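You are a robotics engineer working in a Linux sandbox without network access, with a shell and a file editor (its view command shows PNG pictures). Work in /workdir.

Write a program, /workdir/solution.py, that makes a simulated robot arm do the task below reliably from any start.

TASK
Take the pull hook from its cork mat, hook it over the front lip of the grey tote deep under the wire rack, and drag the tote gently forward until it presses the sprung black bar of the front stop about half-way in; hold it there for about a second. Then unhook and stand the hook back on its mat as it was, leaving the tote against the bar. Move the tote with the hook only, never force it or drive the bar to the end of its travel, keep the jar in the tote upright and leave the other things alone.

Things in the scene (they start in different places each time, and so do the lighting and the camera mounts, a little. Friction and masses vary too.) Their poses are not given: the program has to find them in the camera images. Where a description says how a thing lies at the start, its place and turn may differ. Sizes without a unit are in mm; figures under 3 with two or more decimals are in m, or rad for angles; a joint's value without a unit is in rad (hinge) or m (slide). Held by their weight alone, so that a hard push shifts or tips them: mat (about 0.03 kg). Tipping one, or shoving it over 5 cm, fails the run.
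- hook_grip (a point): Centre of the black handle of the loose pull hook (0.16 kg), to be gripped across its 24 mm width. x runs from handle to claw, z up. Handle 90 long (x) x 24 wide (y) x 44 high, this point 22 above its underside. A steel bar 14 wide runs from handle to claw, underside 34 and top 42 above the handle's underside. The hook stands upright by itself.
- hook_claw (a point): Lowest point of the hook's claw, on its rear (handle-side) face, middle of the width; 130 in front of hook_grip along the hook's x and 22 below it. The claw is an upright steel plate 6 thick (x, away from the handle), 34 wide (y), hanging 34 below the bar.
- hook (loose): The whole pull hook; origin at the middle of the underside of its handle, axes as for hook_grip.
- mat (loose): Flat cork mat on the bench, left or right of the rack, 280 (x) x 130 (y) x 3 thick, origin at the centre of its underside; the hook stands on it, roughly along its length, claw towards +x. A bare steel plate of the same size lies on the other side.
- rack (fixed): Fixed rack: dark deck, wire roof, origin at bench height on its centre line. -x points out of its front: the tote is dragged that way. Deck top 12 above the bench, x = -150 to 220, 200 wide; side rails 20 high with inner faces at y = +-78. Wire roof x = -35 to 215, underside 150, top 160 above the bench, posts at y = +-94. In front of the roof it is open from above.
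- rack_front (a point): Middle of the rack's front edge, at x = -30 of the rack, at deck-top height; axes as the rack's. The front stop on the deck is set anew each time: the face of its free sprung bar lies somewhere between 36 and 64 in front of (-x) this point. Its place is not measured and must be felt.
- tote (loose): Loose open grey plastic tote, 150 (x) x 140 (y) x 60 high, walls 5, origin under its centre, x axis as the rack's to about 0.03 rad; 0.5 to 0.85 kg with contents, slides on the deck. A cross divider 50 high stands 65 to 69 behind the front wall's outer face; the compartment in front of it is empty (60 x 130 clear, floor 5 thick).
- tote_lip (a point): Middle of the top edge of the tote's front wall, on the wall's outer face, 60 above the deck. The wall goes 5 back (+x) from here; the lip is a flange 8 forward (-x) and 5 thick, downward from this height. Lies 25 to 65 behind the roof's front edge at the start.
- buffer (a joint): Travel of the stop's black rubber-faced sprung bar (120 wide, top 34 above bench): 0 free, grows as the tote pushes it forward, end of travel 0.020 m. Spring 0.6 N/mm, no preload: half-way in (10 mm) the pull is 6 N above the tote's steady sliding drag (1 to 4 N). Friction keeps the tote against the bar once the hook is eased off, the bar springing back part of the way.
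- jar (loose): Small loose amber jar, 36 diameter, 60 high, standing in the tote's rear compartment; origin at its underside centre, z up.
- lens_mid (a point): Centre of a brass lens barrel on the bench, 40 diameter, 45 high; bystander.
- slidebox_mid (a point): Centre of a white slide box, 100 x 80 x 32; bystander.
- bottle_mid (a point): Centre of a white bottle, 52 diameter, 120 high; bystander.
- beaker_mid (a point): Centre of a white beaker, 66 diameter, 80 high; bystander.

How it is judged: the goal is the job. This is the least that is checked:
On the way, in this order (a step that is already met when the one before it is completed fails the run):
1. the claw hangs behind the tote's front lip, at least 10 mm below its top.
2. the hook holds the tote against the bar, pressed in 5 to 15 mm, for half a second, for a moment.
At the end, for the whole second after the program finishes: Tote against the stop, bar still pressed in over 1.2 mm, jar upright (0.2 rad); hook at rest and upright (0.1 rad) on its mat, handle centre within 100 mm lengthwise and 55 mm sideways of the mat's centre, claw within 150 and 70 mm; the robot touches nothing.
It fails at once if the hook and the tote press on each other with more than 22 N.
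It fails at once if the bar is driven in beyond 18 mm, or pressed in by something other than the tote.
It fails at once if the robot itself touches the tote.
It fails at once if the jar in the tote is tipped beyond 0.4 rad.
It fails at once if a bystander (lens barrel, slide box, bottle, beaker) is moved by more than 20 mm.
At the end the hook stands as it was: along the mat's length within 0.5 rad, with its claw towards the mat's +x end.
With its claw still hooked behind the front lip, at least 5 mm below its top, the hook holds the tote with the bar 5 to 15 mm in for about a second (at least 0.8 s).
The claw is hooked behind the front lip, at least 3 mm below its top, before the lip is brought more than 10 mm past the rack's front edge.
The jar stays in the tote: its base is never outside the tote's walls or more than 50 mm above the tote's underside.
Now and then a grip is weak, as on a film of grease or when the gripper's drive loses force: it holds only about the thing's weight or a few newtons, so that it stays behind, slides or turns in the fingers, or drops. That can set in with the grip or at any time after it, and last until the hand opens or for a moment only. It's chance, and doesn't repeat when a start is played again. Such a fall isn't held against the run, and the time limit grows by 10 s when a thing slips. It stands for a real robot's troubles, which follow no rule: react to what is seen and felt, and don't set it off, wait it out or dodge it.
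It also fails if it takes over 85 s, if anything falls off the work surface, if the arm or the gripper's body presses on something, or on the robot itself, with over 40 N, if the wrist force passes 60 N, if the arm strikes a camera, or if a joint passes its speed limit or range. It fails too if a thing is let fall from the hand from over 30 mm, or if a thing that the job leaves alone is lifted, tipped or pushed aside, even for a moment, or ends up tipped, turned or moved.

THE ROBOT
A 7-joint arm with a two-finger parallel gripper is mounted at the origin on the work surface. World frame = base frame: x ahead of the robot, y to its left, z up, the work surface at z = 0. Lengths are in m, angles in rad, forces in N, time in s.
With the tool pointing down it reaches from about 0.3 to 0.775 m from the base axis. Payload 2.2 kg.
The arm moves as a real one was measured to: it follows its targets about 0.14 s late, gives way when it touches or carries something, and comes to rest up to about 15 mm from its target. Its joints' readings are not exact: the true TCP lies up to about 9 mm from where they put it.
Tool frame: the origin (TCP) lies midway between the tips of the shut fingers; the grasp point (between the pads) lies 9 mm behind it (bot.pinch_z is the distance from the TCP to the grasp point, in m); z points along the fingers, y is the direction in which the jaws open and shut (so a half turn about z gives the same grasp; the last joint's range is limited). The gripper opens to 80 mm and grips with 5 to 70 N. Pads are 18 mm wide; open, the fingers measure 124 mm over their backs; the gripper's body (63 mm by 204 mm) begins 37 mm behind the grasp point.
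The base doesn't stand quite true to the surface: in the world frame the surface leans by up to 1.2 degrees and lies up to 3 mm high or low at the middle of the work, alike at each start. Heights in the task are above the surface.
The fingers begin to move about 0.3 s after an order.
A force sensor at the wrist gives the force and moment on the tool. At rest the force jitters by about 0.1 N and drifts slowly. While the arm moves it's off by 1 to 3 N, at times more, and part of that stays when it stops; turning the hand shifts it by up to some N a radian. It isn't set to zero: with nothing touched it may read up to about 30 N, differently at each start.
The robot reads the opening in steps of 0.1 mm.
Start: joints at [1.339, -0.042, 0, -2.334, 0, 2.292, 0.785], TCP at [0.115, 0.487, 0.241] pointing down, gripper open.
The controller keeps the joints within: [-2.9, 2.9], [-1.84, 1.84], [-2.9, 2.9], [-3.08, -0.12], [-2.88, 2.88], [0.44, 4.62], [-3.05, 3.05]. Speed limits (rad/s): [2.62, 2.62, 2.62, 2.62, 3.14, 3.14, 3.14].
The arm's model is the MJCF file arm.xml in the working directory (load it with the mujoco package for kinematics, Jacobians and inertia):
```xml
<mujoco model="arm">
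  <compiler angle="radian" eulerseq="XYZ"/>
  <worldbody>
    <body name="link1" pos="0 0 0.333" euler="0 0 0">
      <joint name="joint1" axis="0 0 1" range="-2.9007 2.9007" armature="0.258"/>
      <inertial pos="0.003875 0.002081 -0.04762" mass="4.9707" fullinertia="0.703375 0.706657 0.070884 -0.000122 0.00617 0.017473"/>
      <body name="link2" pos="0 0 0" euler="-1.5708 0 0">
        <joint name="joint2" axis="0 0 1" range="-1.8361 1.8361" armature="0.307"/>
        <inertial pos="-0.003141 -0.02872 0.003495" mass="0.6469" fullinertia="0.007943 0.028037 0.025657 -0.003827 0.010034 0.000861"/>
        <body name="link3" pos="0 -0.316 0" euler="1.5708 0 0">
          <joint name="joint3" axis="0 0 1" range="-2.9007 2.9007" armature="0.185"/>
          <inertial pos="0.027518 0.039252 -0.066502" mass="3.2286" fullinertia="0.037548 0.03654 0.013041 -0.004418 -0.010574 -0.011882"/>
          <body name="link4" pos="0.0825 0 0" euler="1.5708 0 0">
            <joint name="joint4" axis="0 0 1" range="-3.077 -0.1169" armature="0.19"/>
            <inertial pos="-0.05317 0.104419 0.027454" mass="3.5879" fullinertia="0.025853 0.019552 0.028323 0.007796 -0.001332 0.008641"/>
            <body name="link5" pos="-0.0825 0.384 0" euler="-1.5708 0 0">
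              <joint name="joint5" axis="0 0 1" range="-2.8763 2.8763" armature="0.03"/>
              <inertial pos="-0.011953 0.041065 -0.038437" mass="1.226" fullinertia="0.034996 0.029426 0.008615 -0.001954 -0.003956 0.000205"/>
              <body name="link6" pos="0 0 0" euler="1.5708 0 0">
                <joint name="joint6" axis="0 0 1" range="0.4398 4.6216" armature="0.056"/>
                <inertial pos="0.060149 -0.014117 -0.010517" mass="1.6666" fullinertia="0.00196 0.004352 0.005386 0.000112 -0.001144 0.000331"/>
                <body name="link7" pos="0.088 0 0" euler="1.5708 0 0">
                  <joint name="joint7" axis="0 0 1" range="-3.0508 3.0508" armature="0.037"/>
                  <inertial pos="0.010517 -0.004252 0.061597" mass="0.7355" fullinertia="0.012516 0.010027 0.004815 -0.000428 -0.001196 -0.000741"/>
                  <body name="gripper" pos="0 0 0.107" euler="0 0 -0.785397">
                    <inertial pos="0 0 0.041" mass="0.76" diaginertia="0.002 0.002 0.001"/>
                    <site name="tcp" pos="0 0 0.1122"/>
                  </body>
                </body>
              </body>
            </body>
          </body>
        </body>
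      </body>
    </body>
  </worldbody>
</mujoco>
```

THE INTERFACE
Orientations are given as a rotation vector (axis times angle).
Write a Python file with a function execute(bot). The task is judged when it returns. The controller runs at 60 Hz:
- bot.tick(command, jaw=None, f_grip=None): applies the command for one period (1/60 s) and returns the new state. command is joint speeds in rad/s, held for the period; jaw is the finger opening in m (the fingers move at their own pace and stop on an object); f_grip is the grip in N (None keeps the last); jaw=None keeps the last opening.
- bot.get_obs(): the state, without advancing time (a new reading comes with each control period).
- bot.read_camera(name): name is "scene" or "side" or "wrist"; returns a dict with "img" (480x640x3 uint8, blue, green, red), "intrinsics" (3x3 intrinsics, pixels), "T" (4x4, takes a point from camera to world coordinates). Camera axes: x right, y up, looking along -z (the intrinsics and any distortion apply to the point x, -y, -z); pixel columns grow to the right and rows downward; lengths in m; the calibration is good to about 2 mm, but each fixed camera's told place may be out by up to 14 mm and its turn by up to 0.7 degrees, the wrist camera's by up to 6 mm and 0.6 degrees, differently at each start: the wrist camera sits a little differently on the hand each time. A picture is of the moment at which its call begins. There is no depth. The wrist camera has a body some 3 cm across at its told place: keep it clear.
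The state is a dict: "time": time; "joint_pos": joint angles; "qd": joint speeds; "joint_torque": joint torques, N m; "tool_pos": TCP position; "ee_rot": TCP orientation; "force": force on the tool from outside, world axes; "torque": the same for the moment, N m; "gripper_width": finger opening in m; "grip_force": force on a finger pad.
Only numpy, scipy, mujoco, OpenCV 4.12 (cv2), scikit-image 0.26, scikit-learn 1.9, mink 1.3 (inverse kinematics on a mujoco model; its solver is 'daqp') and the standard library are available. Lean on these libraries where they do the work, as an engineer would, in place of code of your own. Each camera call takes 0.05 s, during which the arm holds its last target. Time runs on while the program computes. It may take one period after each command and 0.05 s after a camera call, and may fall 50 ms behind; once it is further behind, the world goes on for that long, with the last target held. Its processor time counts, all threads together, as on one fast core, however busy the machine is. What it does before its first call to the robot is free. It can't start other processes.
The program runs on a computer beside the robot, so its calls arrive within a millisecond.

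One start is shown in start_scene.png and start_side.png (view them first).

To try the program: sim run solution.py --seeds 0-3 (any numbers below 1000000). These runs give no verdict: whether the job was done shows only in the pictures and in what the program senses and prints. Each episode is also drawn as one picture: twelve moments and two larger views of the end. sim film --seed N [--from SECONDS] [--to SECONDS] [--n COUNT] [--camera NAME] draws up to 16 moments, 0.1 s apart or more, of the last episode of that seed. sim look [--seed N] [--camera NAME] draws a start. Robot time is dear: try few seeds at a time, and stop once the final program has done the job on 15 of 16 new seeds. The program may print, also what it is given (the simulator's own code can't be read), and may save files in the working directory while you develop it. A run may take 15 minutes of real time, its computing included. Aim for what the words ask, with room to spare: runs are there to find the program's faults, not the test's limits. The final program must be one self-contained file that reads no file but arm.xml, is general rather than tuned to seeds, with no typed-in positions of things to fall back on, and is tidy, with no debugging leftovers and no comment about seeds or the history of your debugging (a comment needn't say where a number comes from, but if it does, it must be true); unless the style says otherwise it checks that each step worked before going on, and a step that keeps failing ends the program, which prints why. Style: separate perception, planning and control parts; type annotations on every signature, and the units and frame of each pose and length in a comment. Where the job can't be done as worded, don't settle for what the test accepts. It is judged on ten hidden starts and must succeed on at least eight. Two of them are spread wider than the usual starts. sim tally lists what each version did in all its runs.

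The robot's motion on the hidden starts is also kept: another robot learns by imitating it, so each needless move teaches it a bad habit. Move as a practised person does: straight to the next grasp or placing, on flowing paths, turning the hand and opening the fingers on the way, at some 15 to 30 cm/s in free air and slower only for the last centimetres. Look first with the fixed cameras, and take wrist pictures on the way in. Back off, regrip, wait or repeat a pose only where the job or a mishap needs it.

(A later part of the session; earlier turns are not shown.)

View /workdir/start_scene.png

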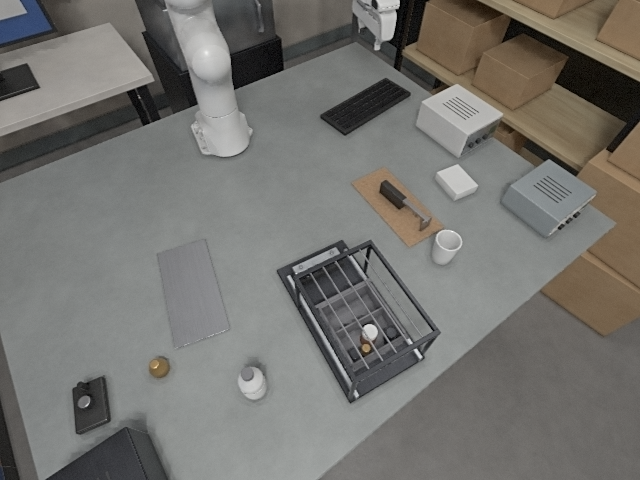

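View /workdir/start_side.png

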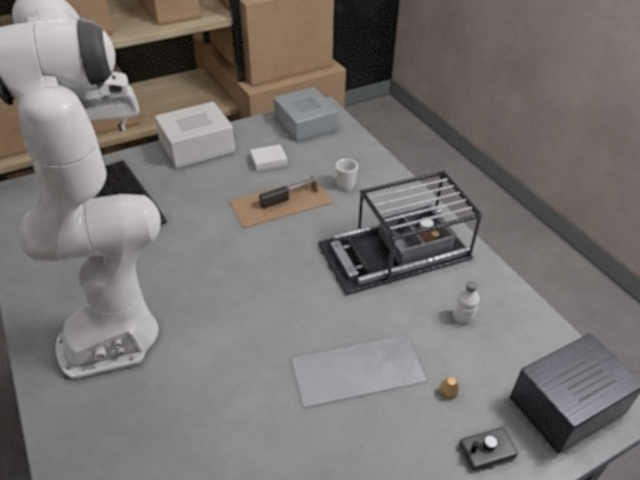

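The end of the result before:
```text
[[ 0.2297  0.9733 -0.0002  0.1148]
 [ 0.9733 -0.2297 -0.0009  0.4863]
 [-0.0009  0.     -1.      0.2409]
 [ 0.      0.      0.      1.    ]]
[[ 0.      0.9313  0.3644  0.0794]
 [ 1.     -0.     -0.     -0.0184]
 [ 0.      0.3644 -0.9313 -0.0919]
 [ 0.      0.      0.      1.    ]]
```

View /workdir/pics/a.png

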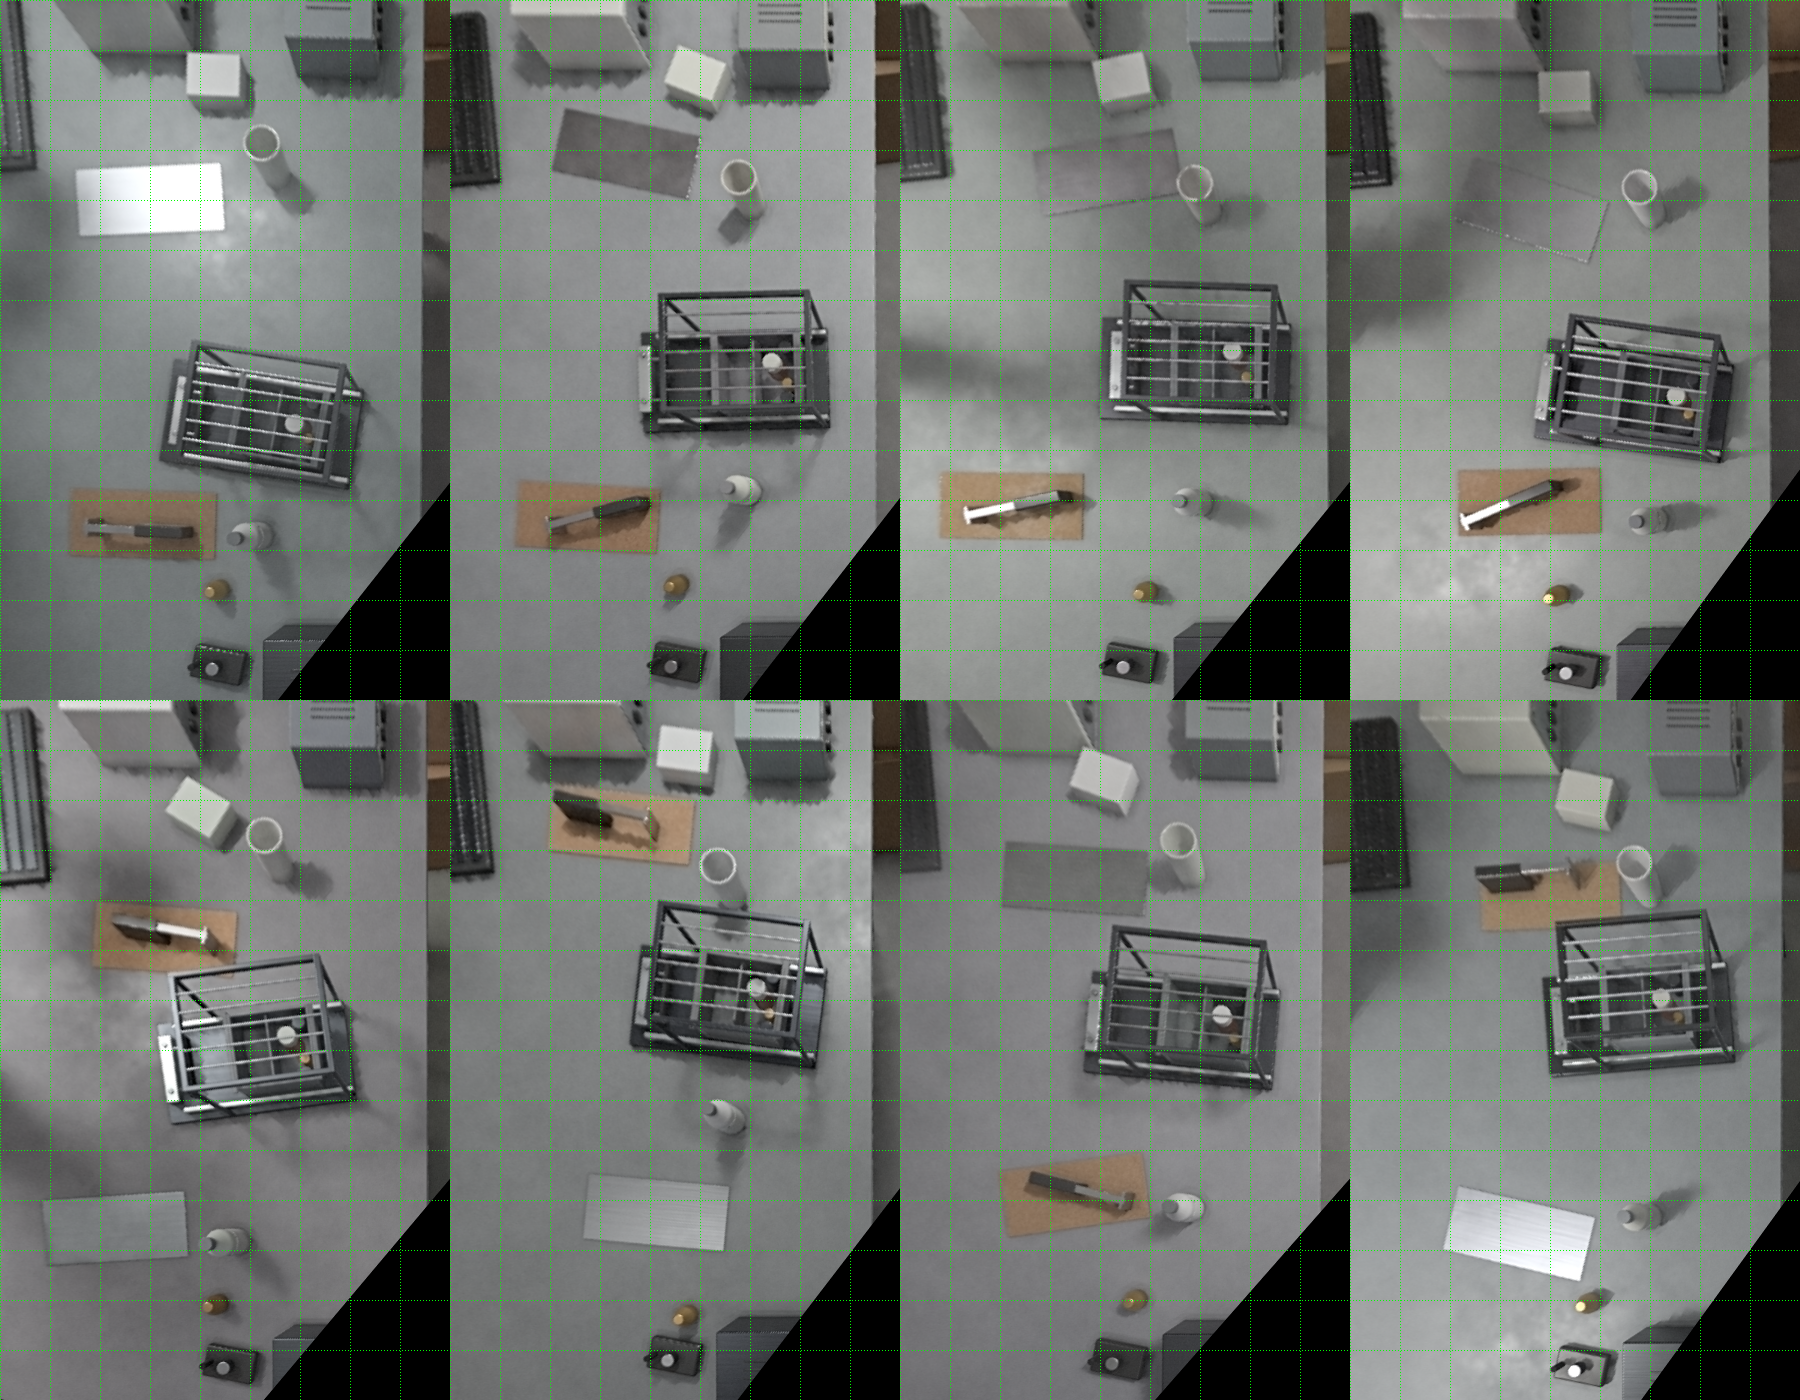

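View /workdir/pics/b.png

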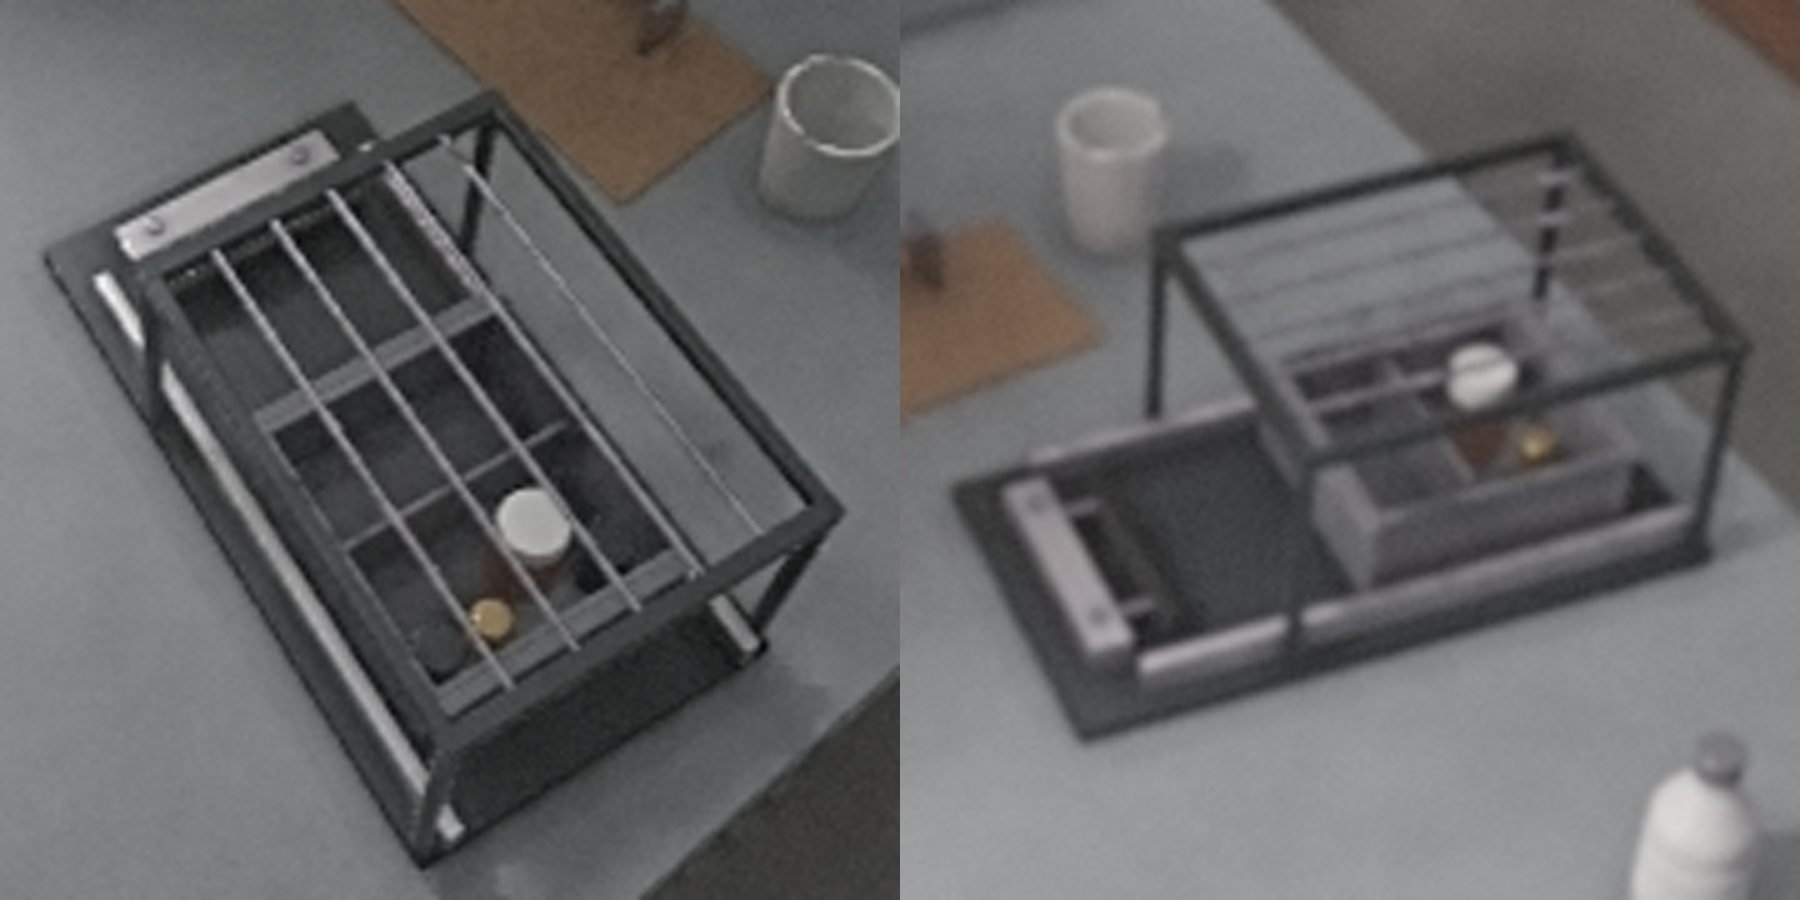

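```bash
cd /workdir; cat > probe1.py <<'E'
import pickle, numpy as np, mujoco, mink, time
from scipy.spatial.transform import Rotation as R
DT=1/60
M=mujoco.MjModel.from_xml_path('arm.xml')
def rot(yaw,lean): return (R.from_euler('z',yaw)*R.from_euler('y',-lean)*R.from_euler('x',np.pi)).as_matrix()
class IK:
    def __init__(s,q):
        s.c=mink.Configuration(M,q); s.t=mink.FrameTask('tcp','site',1.0,0.3); s.p=mink.PostureTask(M,cost=[0,0,2e-3,0,0,0,0]); s.p.set_target(np.zeros(7))
        s.l=[mink.ConfigurationLimit(M,gain=0.2,min_distance_from_limits=0.1)]
    def step(s,p):
        Rm=rot(p[3],p[4]); s.t.set_target(mink.SE3.from_rotation_and_translation(mink.SO3.from_matrix(Rm),p[:3]+Rm[:,2]*0.0088))
        for _ in range(2):
            s.c.integrate_inplace(mink.solve_ik(s.c,[s.t,s.p],DT,'daqp',damping=1e-4,limits=s.l),DT)
        return s.c.q.copy()
def execute(bot):
    o=bot.get_obs(); q=np.array(o['joint_pos']); ik=IK(q); qc=q.copy()
    p=np.array([*(o['tool_pos']+[0,0,0.0088]),1.339,0]); log=[]; pics=[]; b=np.zeros(7); hist=[q]*12
    def go(g,T,ki=0,jaw=None,snap=None):
        nonlocal p,qc,o,b
        g=np.array(g); n=int(T*60)
        for i in range(1,n+1):
            u=i/n; pr=p+(g-p)*u**3*(10-15*u+6*u*u); qr=ik.step(pr); hist.append(qr)
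            b=b+ki*DT*(hist[-9]-o['joint_pos'])
            v=(qr+b-qc)/DT; qc=qr+b; o=bot.tick(v,jaw=jaw,f_grip=60); log.append(dict(o,pr=pr,qr=qr,qc=qc))
            if snap and i==int(n*snap): pic()
        p=g
    def pic(n='wrist'): pics.append(dict(bot.read_camera(n),obs=o,name=n))
    L=0.45
    go([.39,.23,.18,-.15,L],2,snap=.7); go(p,.7); pic()
    go([.39,.23,.10,-.15,L],.8); go(p,.7); pic(); go(p,1.5,3)
    def rk(x,z,l=L): return [.58+x*np.cos(.125),-.03+x*np.sin(.125),z,.125,l]
    go(rk(-.24,.16),1.8,3); go(p,.7,3); pic()
    go(rk(-.18,.125),.8,3,snap=.5); go(p,.7,3); pic()
    go(rk(-.13,.125),.8,3); go(p,.7,3); pic(); pic('side'); pic('scene')
    go(rk(-.22,.125),4,3); go(p,.7,3)
    go(rk(-.15,.25),1.,3); go(p,.7,3); pic()
    pickle.dump((log,pics),open('/workdir/data/p1.pkl','wb'))
E
cat > ikt.py <<'E'
from probe1 import *
np.set_printoptions(precision=2,suppress=True)
q0=np.array([1.339,-0.042,0,-2.334,0,2.292,0.785]);p0=np.array([.115,.487,.25,1.339,0])
for g in ([.43,-.36,.035,np.pi+.5,.45],[.43,-.36,.035,np.pi,.45],[.43,-.36,.035,np.pi-.5,.45],[.43,-.36,.035,-np.pi+.5,.45],[.43,-.36,.035,-np.pi,.45],[.43,-.36,.035,-np.pi-.5,.45],[.55,-.45,.035,-np.pi,.45],[.3,.25,.035,.5,.45],[.3,-.25,.035,-.5,.45],[.3,0,.085,0,.45],[.45,.4,.035,np.pi,.45]):
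    ik=IK(q0);g=np.array(g);t=time.time()
    for u in np.r_[np.linspace(0,1,200),[1]*30]:
        p=p0+(g-p0)*u; r=np.hypot(*p0[:2])*(1-u)+np.hypot(*g[:2])*u; p[:2]*=r/np.hypot(*p[:2]); q=ik.step(p)
    print(g,q,np.abs(ik.t.compute_error(ik.c)).max().round(4),round((time.time()-t)/230*1e3,2))
E
python ikt.py; sim run probe1.py --seeds 1
```

```text
[ 0.43 -0.36  0.04  3.64  0.45] [-0.78  0.64  0.19 -1.95 -0.68  2.25 -2.95] 0.0 0.59
[ 0.43 -0.36  0.04  3.14  0.45] [-0.6   0.69 -0.02 -1.84 -0.29  2.13 -2.78] 0.0 0.51
[ 0.43 -0.36  0.04  2.64  0.45] [-0.66  0.72 -0.02 -1.76 -0.07  2.04 -2.49] 0.0 0.41
[ 0.43 -0.36  0.04 -2.64  0.45] [-0.09  0.71 -0.52 -1.99 -0.08  2.4   2.95] 0.0 0.4
[ 0.43 -0.36  0.04 -3.14  0.45] [ 0.21  1.03 -0.93 -1.81  0.59  2.04  2.95] 0.0001 0.41
[ 0.43 -0.36  0.04 -3.64  0.45] [ 0.37  1.74 -1.52 -1.73  1.42  1.31  2.95] 0.08 0.4
[ 0.55 -0.45  0.04 -3.14  0.45] [-0.1   1.74 -1.63 -0.85  1.37  1.38  2.95] 0.0067 0.4
[0.3  0.25 0.04 0.5  0.45] [ 1.03  0.47 -0.25 -2.88  0.05  3.76  1.07] 0.0 0.4
[ 0.3  -0.25  0.04 -0.5   0.45] [-0.51  0.33 -0.11 -2.53  2.68  2.96 -1.99] 0.0 0.4
[0.3  0.   0.09 0.   0.45] [ 1.33 -0.28 -1.65 -2.87 -2.56  2.92  2.95] 0.0001 0.4
[0.45 0.4  0.04 3.14 0.45] [ 0.65  0.78  0.   -1.65  0.3   2.05 -1.89] 0.0 0.4
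seed 1: ran (19.62 s, 0.22 s of it while the program computed)
  peaks (forces smoothed over 0.04 s; joint_speed as a share of its limit): {'wrist_N': 5.52, 'joint_speed': 1.08}
seed 1 drawn, picture: /workdir/pics/film_13_1.png
1 run
```

```bash
cd /workdir; cat > a1.py <<'E'
import pickle,cv2,numpy as np
from scipy.spatial.transform import Rotation as R
np.set_printoptions(precision=3,suppress=True,linewidth=200)
log,pics=pickle.load(open('data/p1.pkl','rb'))
cv2.imwrite('pics/a.png',np.vstack([np.hstack([p['img'] for p in pics[r:r+3]]) for r in (0,3,6)]))
cv2.imwrite('pics/b.png',cv2.resize(pics[9]['img'],None,fx=2,fy=2))
for l in log[::12]:
    Rm=R.from_rotvec(l['ee_rot']).as_matrix()
    print('%.2f'%l['time'],l['pr'],((l['tool_pos']-Rm[:,2]*.0088-l['pr'][:3])*1e3).round(1),l['joint_pos'].round(2),(l['force']-log[0]['force']).round(1),(l['torque']-log[0]['torque']).round(2))
E
python a1.py
```

View /workdir/pics/a.png

View /workdir/pics/b.png

```text
0.02 [0.115 0.486 0.25  1.339 0.   ] [0. 0. 0.] [ 1.34 -0.04  0.   -2.34  0.    2.29  0.79] [0. 0. 0.] [0. 0. 0.]
0.22 [0.118 0.484 0.249 1.323 0.005] [-2.9  2.7  0.7] [ 1.34 -0.04  0.   -2.34 -0.    2.29  0.79] [-0.1  0.3  0.2] [0.01 0.01 0.  ]
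0.42 [0.133 0.47  0.245 1.243 0.029] [-12.2  13.3   1.2] [ 1.33 -0.04 -0.01 -2.34  0.    2.3   0.8 ] [-0.8  1.1  0.9] [0.03 0.08 0.01]
0.62 [0.163 0.442 0.238 1.079 0.078] [-20.5  29.5  -1.1] [ 1.3  -0.05 -0.02 -2.39  0.    2.36  0.85] [-1.5  1.9 -0.4] [0.05 0.08 0.01]
0.82 [0.206 0.401 0.227 0.845 0.149] [-25.   40.3  -0.6] [ 1.23 -0.09 -0.04 -2.49 -0.02  2.47  0.97] [-0.8  1.5 -0.7] [-0.01  0.12 -0.01]
1.02 [0.257 0.354 0.214 0.571 0.232] [-25.4  41.4   1.8] [ 1.1  -0.15 -0.06 -2.61 -0.11  2.6   1.15] [-0.3 -0.6  0.8] [-0.07  0.19 -0.04]
1.22 [0.307 0.308 0.201 0.301 0.314] [-23.3  34.2   2.9] [ 0.93 -0.17 -0.05 -2.7  -0.29  2.73  1.42] [-0.5  0.2 -0.4] [-0.08  0.32 -0.07]
1.47 [0.348 0.269 0.191 0.077 0.381] [-11.9  11.1   4.7] [ 0.68 -0.17 -0.01 -2.75 -0.6   2.82  1.82] [ 0.6 -0.  -1.4] [-0.08  0.41 -0.15]
1.67 [ 0.376  0.243  0.184 -0.073  0.427] [-18.3   7.3   6.4] [ 0.57 -0.16  0.   -2.74 -0.79  2.83  2.06] [-2.3  1.2 -0.3] [ 0.12  0.62 -0.08]
1.87 [ 0.388  0.232  0.18  -0.14   0.447] [-14.    1.    3.9] [ 0.52 -0.13  0.   -2.72 -0.92  2.83  2.24] [-1.   0.3  1.5] [ 0.2   0.61 -0.07]
2.07 [ 0.39  0.23  0.18 -0.15  0.45] [-6.9 -1.7  0.6] [ 0.5  -0.1   0.   -2.7  -0.96  2.83  2.31] [-0.9  0.3 -0.5] [ 0.23  0.62 -0.06]
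2.27 [ 0.39  0.23  0.18 -0.15  0.45] [-5.3 -1.  -0.3] [ 0.5  -0.09  0.   -2.7  -0.96  2.83  2.32] [-0.8  0.4 -0.2] [ 0.26  0.64 -0.04]
2.47 [ 0.39  0.23  0.18 -0.15  0.45] [-5.2 -0.9 -0.3] [ 0.5  -0.09  0.   -2.7  -0.96  2.83  2.32] [-1.1  0.5 -0.3] [ 0.26  0.64 -0.04]
2.67 [ 0.39  0.23  0.18 -0.15  0.45] [-5.2 -0.9 -0.3] [ 0.5  -0.09  0.   -2.7  -0.96  2.83  2.32] [-1.1  0.5 -0.4] [ 0.25  0.64 -0.04]
2.92 [ 0.39   0.23   0.178 -0.15   0.45 ] [-5.2 -0.9  1.7] [ 0.5  -0.09  0.   -2.7  -0.96  2.83  2.32] [-1.1  0.6 -0.2] [ 0.26  0.65 -0.05]
3.12 [ 0.39   0.23   0.155 -0.15   0.45 ] [-6.5 -1.6 20.5] [ 0.5  -0.08  0.   -2.69 -1.02  2.83  2.37] [-0.4  0.3  0.8] [ 0.27  0.61 -0.03]
3.32 [ 0.39   0.23   0.119 -0.15   0.45 ] [-9.  -4.3 33.7] [ 0.49 -0.02 -0.   -2.67 -1.21  2.84  2.56] [-1.5  0.5 -0.2] [ 0.28  0.66 -0.04]
3.52 [ 0.39   0.23   0.101 -0.15   0.45 ] [-9.1 -5.4 18.2] [ 0.49  0.09 -0.01 -2.63 -1.4   2.87  2.74] [-2.7  0.2 -0.6] [ 0.29  0.71 -0.05]
3.72 [ 0.39  0.23  0.1  -0.15  0.45] [-5.8 -3.5 -0.7] [ 0.48  0.17 -0.01 -2.59 -1.45  2.87  2.8 ] [-0.8  0.6 -1. ] [ 0.31  0.68 -0.04]
3.92 [ 0.39  0.23  0.1  -0.15  0.45] [-3.  -2.3 -2. ] [ 0.48  0.18 -0.01 -2.58 -1.46  2.87  2.8 ] [-1.3  0.7 -0.1] [ 0.3   0.63 -0.04]
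4.12 [ 0.39  0.23  0.1  -0.15  0.45] [-2.5 -2.5 -1.8] [ 0.48  0.18 -0.01 -2.57 -1.46  2.87  2.8 ] [-1.1  0.6 -0.1] [ 0.3   0.65 -0.04]
4.37 [ 0.39  0.23  0.1  -0.15  0.45] [-2.3 -2.7 -1.8] [ 0.48  0.18 -0.01 -2.57 -1.46  2.88  2.8 ] [-1.2  0.5 -0.1] [ 0.3   0.64 -0.04]
4.57 [ 0.39  0.23  0.1  -0.15  0.45] [-1.9 -2.4 -1.3] [ 0.48  0.18 -0.01 -2.57 -1.47  2.88  2.81] [-0.9  0.5 -0.3] [ 0.29  0.66 -0.04]
4.77 [ 0.39  0.23  0.1  -0.15  0.45] [-0.6 -1.7 -0.2] [ 0.47  0.18 -0.01 -2.57 -1.48  2.89  2.83] [-1.   0.6 -0.1] [ 0.28  0.65 -0.04]
4.97 [ 0.39  0.23  0.1  -0.15  0.45] [ 0.  -0.8  0.5] [ 0.46  0.18 -0.   -2.57 -1.49  2.89  2.83] [-1.1  0.1 -0.1] [ 0.28  0.65 -0.05]
5.17 [ 0.39  0.23  0.1  -0.15  0.45] [-0.  -0.1  0.7] [ 0.46  0.18 -0.   -2.57 -1.49  2.89  2.84] [-1.1  0.4 -0. ] [ 0.27  0.66 -0.05]
5.37 [ 0.39  0.23  0.1  -0.15  0.45] [-0.1  0.   0.7] [ 0.46  0.18  0.   -2.57 -1.49  2.89  2.84] [-0.9  0.6  0.1] [ 0.27  0.66 -0.04]
5.57 [ 0.39  0.23  0.1  -0.15  0.45] [-0.1 -0.   0.7] [ 0.46  0.18  0.   -2.57 -1.49  2.89  2.84] [-0.9  0.6  0.2] [ 0.27  0.66 -0.04]
5.77 [ 0.39  0.23  0.1  -0.15  0.45] [-0.1 -0.1  0.7] [ 0.46  0.18  0.   -2.57 -1.49  2.89  2.84] [-1.2  0.5 -0. ] [ 0.26  0.66 -0.05]
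5.97 [ 0.39   0.229  0.1   -0.149  0.45 ] [0.  0.6 0.5] [ 0.46  0.18  0.   -2.57 -1.49  2.89  2.84] [-1.2  0.6  0. ] [ 0.27  0.66 -0.04]
6.17 [ 0.388  0.218  0.102 -0.139  0.45 ] [ 2.3 10.4 -1.8] [ 0.46  0.18  0.   -2.57 -1.51  2.89  2.84] [-1.2  0.6 -0.2] [ 0.3   0.68 -0.04]
6.37 [ 0.383  0.188  0.109 -0.11   0.45 ] [ 9.  29.3 -9.6] [ 0.43  0.18 -0.01 -2.57 -1.57  2.92  2.85] [-1.2  1.9 -0.9] [0.36 0.64 0.01]
6.57 [ 0.375  0.139  0.119 -0.064  0.45 ] [ 13.7  38.4 -19.5] [ 0.36  0.15 -0.05 -2.61 -1.71  2.98  2.85] [-1.3  1.9 -0.6] [ 0.3   0.65 -0.02]
6.77 [ 0.365  0.08   0.131 -0.008  0.45 ] [ 11.6  37.  -16.7] [ 0.23  0.06 -0.1  -2.68 -1.92  3.07  2.86] [-0.7  0.2 -0.1] [ 0.19  0.62 -0.04]
6.97 [0.355 0.022 0.143 0.047 0.45 ] [ 1.  31.4 -7.7] [ 0.12 -0.05 -0.19 -2.73 -2.22  3.18  2.92] [-2.6 -0.3  0.8] [-0.02  0.66 -0.14]
7.17 [ 0.348 -0.024  0.153  0.091  0.45 ] [-6.5 43.5  0.2] [ 0.39 -0.13 -0.59 -2.74 -2.45  3.25  2.93] [-1.6  1.2  0.2] [ 0.04  0.66 -0.05]
7.37 [ 0.343 -0.051  0.158  0.117  0.45 ] [-6.5 43.9 -2.2] [ 0.66 -0.18 -0.96 -2.73 -2.56  3.28  2.92] [-1.9  0.2  0.4] [ 0.05  0.71 -0.04]
7.57 [ 0.342 -0.06   0.16   0.125  0.45 ] [-4.6 18.5 -2.5] [ 0.72 -0.18 -1.14 -2.7  -2.57  3.31  2.81] [-1.4 -1.  -0.5] [-0.07  0.67 -0.09]
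7.77 [ 0.342 -0.06   0.16   0.125  0.45 ] [-0.6  3.9  2.3] [ 0.69 -0.18 -1.16 -2.69 -2.51  3.33  2.69] [-1.2 -0.3  0.2] [ 0.02  0.74 -0.06]
7.97 [ 0.342 -0.06   0.16   0.125  0.45 ] [ 6.2 -0.3  8.2] [ 0.62 -0.18 -1.13 -2.7  -2.38  3.33  2.54] [-0.2  0.1  0.3] [ 0.03  0.66 -0.07]
8.17 [ 0.342 -0.06   0.16   0.125  0.45 ] [ 5.  -0.6  5.7] [ 0.51 -0.16 -1.05 -2.74 -2.23  3.33  2.36] [-0.5  0.1 -0.1] [ 0.06  0.69 -0.05]
8.42 [ 0.342 -0.06   0.16   0.125  0.45 ] [ 1.1 -0.3 -0.9] [ 0.34 -0.13 -0.91 -2.79 -2.02  3.34  2.13] [-0.3  0.7  0.4] [ 0.1   0.62 -0.04]
8.62 [ 0.349 -0.059  0.156  0.125  0.45 ] [-5.1 -2.2  2.1] [ 0.21 -0.12 -0.81 -2.83 -1.85  3.35  1.95] [-1.8  0.8 -0.7] [ 0.06  0.77 -0.05]
8.87 [ 0.374 -0.056  0.141  0.125  0.45 ] [-10.1   0.4  11.1] [-0.04 -0.08 -0.5  -2.92 -1.26  3.39  1.4 ] [-0.3  0.   0.3] [ 0.08  0.54 -0.05]
9.07 [ 0.396 -0.053  0.128  0.125  0.45 ] [-23.3  -1.4   8.7] [-0.18 -0.01 -0.29 -2.93 -1.02  3.43  1.23] [-1.1  0.  -0.2] [ 0.04  0.69 -0.07]
9.27 [ 0.401 -0.052  0.125  0.125  0.45 ] [-12.3   0.9  -1.9] [-0.25  0.07 -0.17 -2.9  -0.88  3.46  1.14] [-0.8  0.6 -0.8] [ 0.05  0.65 -0.05]
9.47 [ 0.401 -0.052  0.125  0.125  0.45 ] [-0.3  2.2 -7.2] [-0.29  0.11 -0.1  -2.86 -0.83  3.46  1.12] [-0.6  0.6 -0.7] [ 0.05  0.64 -0.06]
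9.67 [ 0.401 -0.052  0.125  0.125  0.45 ] [ 3.1  0.3 -6. ] [-0.33  0.12 -0.06 -2.86 -0.82  3.46  1.1 ] [-0.8  0.3 -0.3] [ 0.04  0.68 -0.06]
9.87 [ 0.401 -0.052  0.125  0.125  0.45 ] [ 3.7 -0.8 -5.6] [-0.36  0.12 -0.04 -2.86 -0.81  3.46  1.09] [-1.   0.2 -0.1] [ 0.04  0.67 -0.06]
10.12 [ 0.403 -0.052  0.125  0.125  0.45 ] [ 3.5 -0.5 -4.3] [-0.37  0.11 -0.02 -2.86 -0.81  3.46  1.09] [-0.8  0.1 -0.1] [ 0.04  0.68 -0.06]
10.32 [ 0.417 -0.051  0.125  0.125  0.45 ] [-9.  -0.9 -1.6] [-0.38  0.11 -0.01 -2.86 -0.81  3.46  1.09] [-0.8 -0.2 -0.1] [ 0.04  0.7  -0.06]
10.52 [ 0.439 -0.048  0.125  0.125  0.45 ] [-21.1  -2.1   2. ] [-0.39  0.11  0.02 -2.83 -0.81  3.43  1.11] [-1.1 -0.9 -0.9] [ 0.03  0.74 -0.07]
10.72 [ 0.451 -0.046  0.125  0.125  0.45 ] [-10.9  -0.5  10.5] [-0.4   0.11  0.06 -2.77 -0.85  3.38  1.19] [-0.9  0.1  0.6] [ 0.1   0.61 -0.06]
10.92 [ 0.451 -0.046  0.125  0.125  0.45 ] [ 1.  -0.3  9.6] [-0.41  0.14  0.07 -2.72 -0.91  3.36  1.26] [-0.3  0.6  0.4] [ 0.08  0.63 -0.06]
11.12 [ 0.451 -0.046  0.125  0.125  0.45 ] [ 2.2 -0.  -0.4] [-0.41  0.17  0.07 -2.7  -0.93  3.36  1.28] [-0.6  0.3 -0.3] [ 0.08  0.66 -0.04]
11.32 [ 0.451 -0.046  0.125  0.125  0.45 ] [ 1.2 -2.2 -4.7] [-0.41  0.19  0.06 -2.69 -0.95  3.37  1.29] [-0.7  0.8 -0.3] [ 0.06  0.65 -0.06]
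11.67 [ 0.451 -0.046  0.125  0.125  0.45 ] [ 1.2 -2.6 -3.4] [-0.39  0.19  0.03 -2.69 -0.97  3.38  1.29] [-1.  -0.1 -0.4] [ 0.06  0.66 -0.06]
11.87 [ 0.451 -0.046  0.125  0.125  0.45 ] [ 1.5 -1.  -3.3] [-0.38  0.19  0.03 -2.69 -0.97  3.38  1.3 ] [-1.   0.1 -0.2] [ 0.05  0.67 -0.06]
12.07 [ 0.45  -0.046  0.125  0.125  0.45 ] [ 2.2 -0.3 -3.1] [-0.37  0.19  0.02 -2.69 -0.97  3.39  1.3 ] [-0.7 -0.1 -0.3] [ 0.05  0.66 -0.06]
12.27 [ 0.448 -0.047  0.125  0.125  0.45 ] [ 3.9 -0.1 -3. ] [-0.36  0.19  0.01 -2.69 -0.97  3.39  1.3 ] [-0.8  0.2 -0.4] [ 0.06  0.66 -0.06]
12.47 [ 0.446 -0.047  0.125  0.125  0.45 ] [ 6.8 -0.3 -2.8] [-0.35  0.19 -0.   -2.69 -0.97  3.39  1.3 ] [-0.7  0.2  0.1] [ 0.05  0.65 -0.06]
12.67 [ 0.441 -0.047  0.125  0.125  0.45 ] [ 7.3  0.4 -2.4] [-0.35  0.18 -0.01 -2.7  -0.97  3.4   1.3 ] [-0.5  0.3  0.4] [ 0.05  0.65 -0.05]
12.87 [ 0.436 -0.048  0.125  0.125  0.45 ] [ 5.1  1.7 -0.9] [-0.34  0.16 -0.03 -2.73 -0.97  3.4   1.3 ] [-0.4  0.4 -0.4] [ 0.06  0.67 -0.04]
13.07 [ 0.429 -0.049  0.125  0.125  0.45 ] [4.1 1.3 0.5] [-0.33  0.14 -0.03 -2.76 -0.93  3.41  1.25] [-0.7  0.4 -0. ] [ 0.05  0.66 -0.05]
13.27 [ 0.422 -0.05   0.125  0.125  0.45 ] [3.9 1.  0.5] [-0.33  0.13 -0.04 -2.79 -0.89  3.42  1.2 ] [-0.2  0.9 -0.1] [ 0.04  0.66 -0.06]
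13.47 [ 0.414 -0.051  0.125  0.125  0.45 ] [ 4.4  1.5 -0.2] [-0.33  0.11 -0.04 -2.82 -0.85  3.43  1.16] [-0.8 -0.1  0.1] [ 0.05  0.66 -0.05]
13.67 [ 0.406 -0.052  0.125  0.125  0.45 ] [ 5.2  2.8 -0.6] [-0.33  0.1  -0.05 -2.85 -0.82  3.44  1.13] [-0.1  0.3 -0.3] [ 0.05  0.66 -0.05]
13.87 [ 0.397 -0.053  0.125  0.125  0.45 ] [ 5.5  3.4 -0.5] [-0.34  0.09 -0.05 -2.87 -0.8   3.45  1.1 ] [-0.4  0.5 -0.5] [ 0.07  0.66 -0.04]
14.07 [ 0.389 -0.054  0.125  0.125  0.45 ] [ 4.3  0.3 -0.3] [-0.36  0.07 -0.05 -2.9  -0.79  3.46  1.07] [-0.9 -0.1  0.1] [ 0.05  0.67 -0.05]
14.27 [ 0.382 -0.055  0.125  0.125  0.45 ] [ 2.9 -1.6 -0.3] [-0.38  0.06 -0.04 -2.93 -0.78  3.47  1.04] [-1.  -0.1  0.1] [ 0.04  0.68 -0.06]
14.47 [ 0.376 -0.056  0.125  0.125  0.45 ] [ 2.5 -0.3 -0.2] [-0.4   0.05 -0.03 -2.95 -0.78  3.47  1.03] [-1.   1.  -0.5] [ 0.06  0.67 -0.06]
14.67 [ 0.371 -0.056  0.125  0.125  0.45 ] [ 2.2  0.6 -0.1] [-0.42  0.04 -0.02 -2.96 -0.77  3.48  1.01] [-0.6  0.3 -0.1] [ 0.06  0.66 -0.05]
14.87 [ 0.367 -0.057  0.125  0.125  0.45 ] [ 1.8  0.7 -0. ] [-0.42  0.03 -0.02 -2.98 -0.77  3.48  1.01] [-0.8  0.7 -0.1] [ 0.1   0.67 -0.03]
15.07 [ 0.364 -0.057  0.125  0.125  0.45 ] [ 0.8 -4.7  0.2] [-0.33  0.02 -0.13 -2.99 -0.78  3.49  1.  ] [-0.8  0.1  0.1] [ 0.04  0.68 -0.08]
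15.27 [ 0.362 -0.057  0.125  0.125  0.45 ] [-0.1 -4.7  0.6] [-0.07  0.02 -0.4  -2.99 -0.81  3.5   1.01] [-1.   0.5 -0.3] [ 0.03  0.68 -0.06]
15.47 [ 0.362 -0.057  0.125  0.125  0.45 ] [-0.3  1.7  1.2] [ 0.22  0.02 -0.69 -2.99 -0.84  3.5   1.05] [-1.  -0.1 -0.3] [ 0.06  0.68 -0.06]
15.67 [ 0.362 -0.057  0.125  0.125  0.45 ] [-0.5  6.3  1.6] [ 0.42  0.02 -0.88 -2.99 -0.86  3.5   1.08] [-1.1  0.4 -0.5] [ 0.06  0.66 -0.05]
15.87 [ 0.362 -0.057  0.125  0.125  0.45 ] [-1.1  5.   1.8] [ 0.47  0.02 -0.93 -2.99 -0.87  3.5   1.09] [-1.3 -0.3 -0.2] [ 0.02  0.68 -0.07]
16.07 [ 0.362 -0.057  0.125  0.125  0.45 ] [-1.3  4.   1.9] [ 0.47  0.02 -0.94 -2.99 -0.87  3.5   1.09] [-1.2  0.3 -0.3] [ 0.05  0.68 -0.05]
16.27 [ 0.362 -0.057  0.125  0.125  0.45 ] [-1.6  2.5  2. ] [ 0.46  0.02 -0.94 -2.99 -0.87  3.5   1.09] [-1.   0.8 -0.3] [ 0.04  0.67 -0.05]
16.47 [ 0.363 -0.057  0.127  0.125  0.45 ] [-2.7  0.3  0.6] [ 0.45  0.02 -0.93 -2.99 -0.88  3.5   1.09] [-1.   0.1 -0.4] [ 0.03  0.69 -0.07]
16.67 [ 0.375 -0.056  0.148  0.125  0.45 ] [-10.8   4.7 -20.1] [ 0.32  0.02 -0.8  -2.97 -0.92  3.49  1.12] [-1.2 -0.4 -0.7] [-0.    0.7  -0.07]
16.87 [ 0.399 -0.053  0.191  0.125  0.45 ] [ 11.1  -0.4 -22. ] [ 0.07  0.01 -0.57 -2.76 -1.42  3.47  1.58] [-0.8 -1.9 -3.1] [-0.16  0.84 -0.19]
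17.07 [ 0.421 -0.05   0.232  0.125  0.45 ] [51.6 16.1 17.1] [-0.21 -0.03 -0.16 -2.45 -1.99  3.49  2.23] [-0.5  1.6 -1.5] [ 0.04  0.8  -0.01]
17.27 [ 0.431 -0.049  0.249  0.125  0.45 ] [46.  13.8 55.1] [-0.68 -0.09  0.34 -2.3  -2.31  3.61  2.68] [-0.2 -0.7  1.3] [ 0.07  0.68 -0.04]
17.47 [ 0.431 -0.049  0.25   0.125  0.45 ] [20.7 -2.6 43.6] [-1.19 -0.15  0.83 -2.29 -2.44  3.67  2.89] [-0.3 -0.2  0.9] [ 0.02  0.8  -0.1 ]
17.67 [ 0.431 -0.049  0.25   0.125  0.45 ] [ 1.6 -5.2  7.5] [-1.53 -0.16  1.17 -2.33 -2.47  3.67  2.94] [-1.3 -0.  -1. ] [ 0.1   0.81 -0.06]
17.87 [ 0.431 -0.049  0.25   0.125  0.45 ] [-5.9 -5.5 -4.8] [-1.63 -0.16  1.27 -2.34 -2.47  3.67  2.95] [-0.5  0.2 -0.2] [ 0.07  0.72 -0.07]
```

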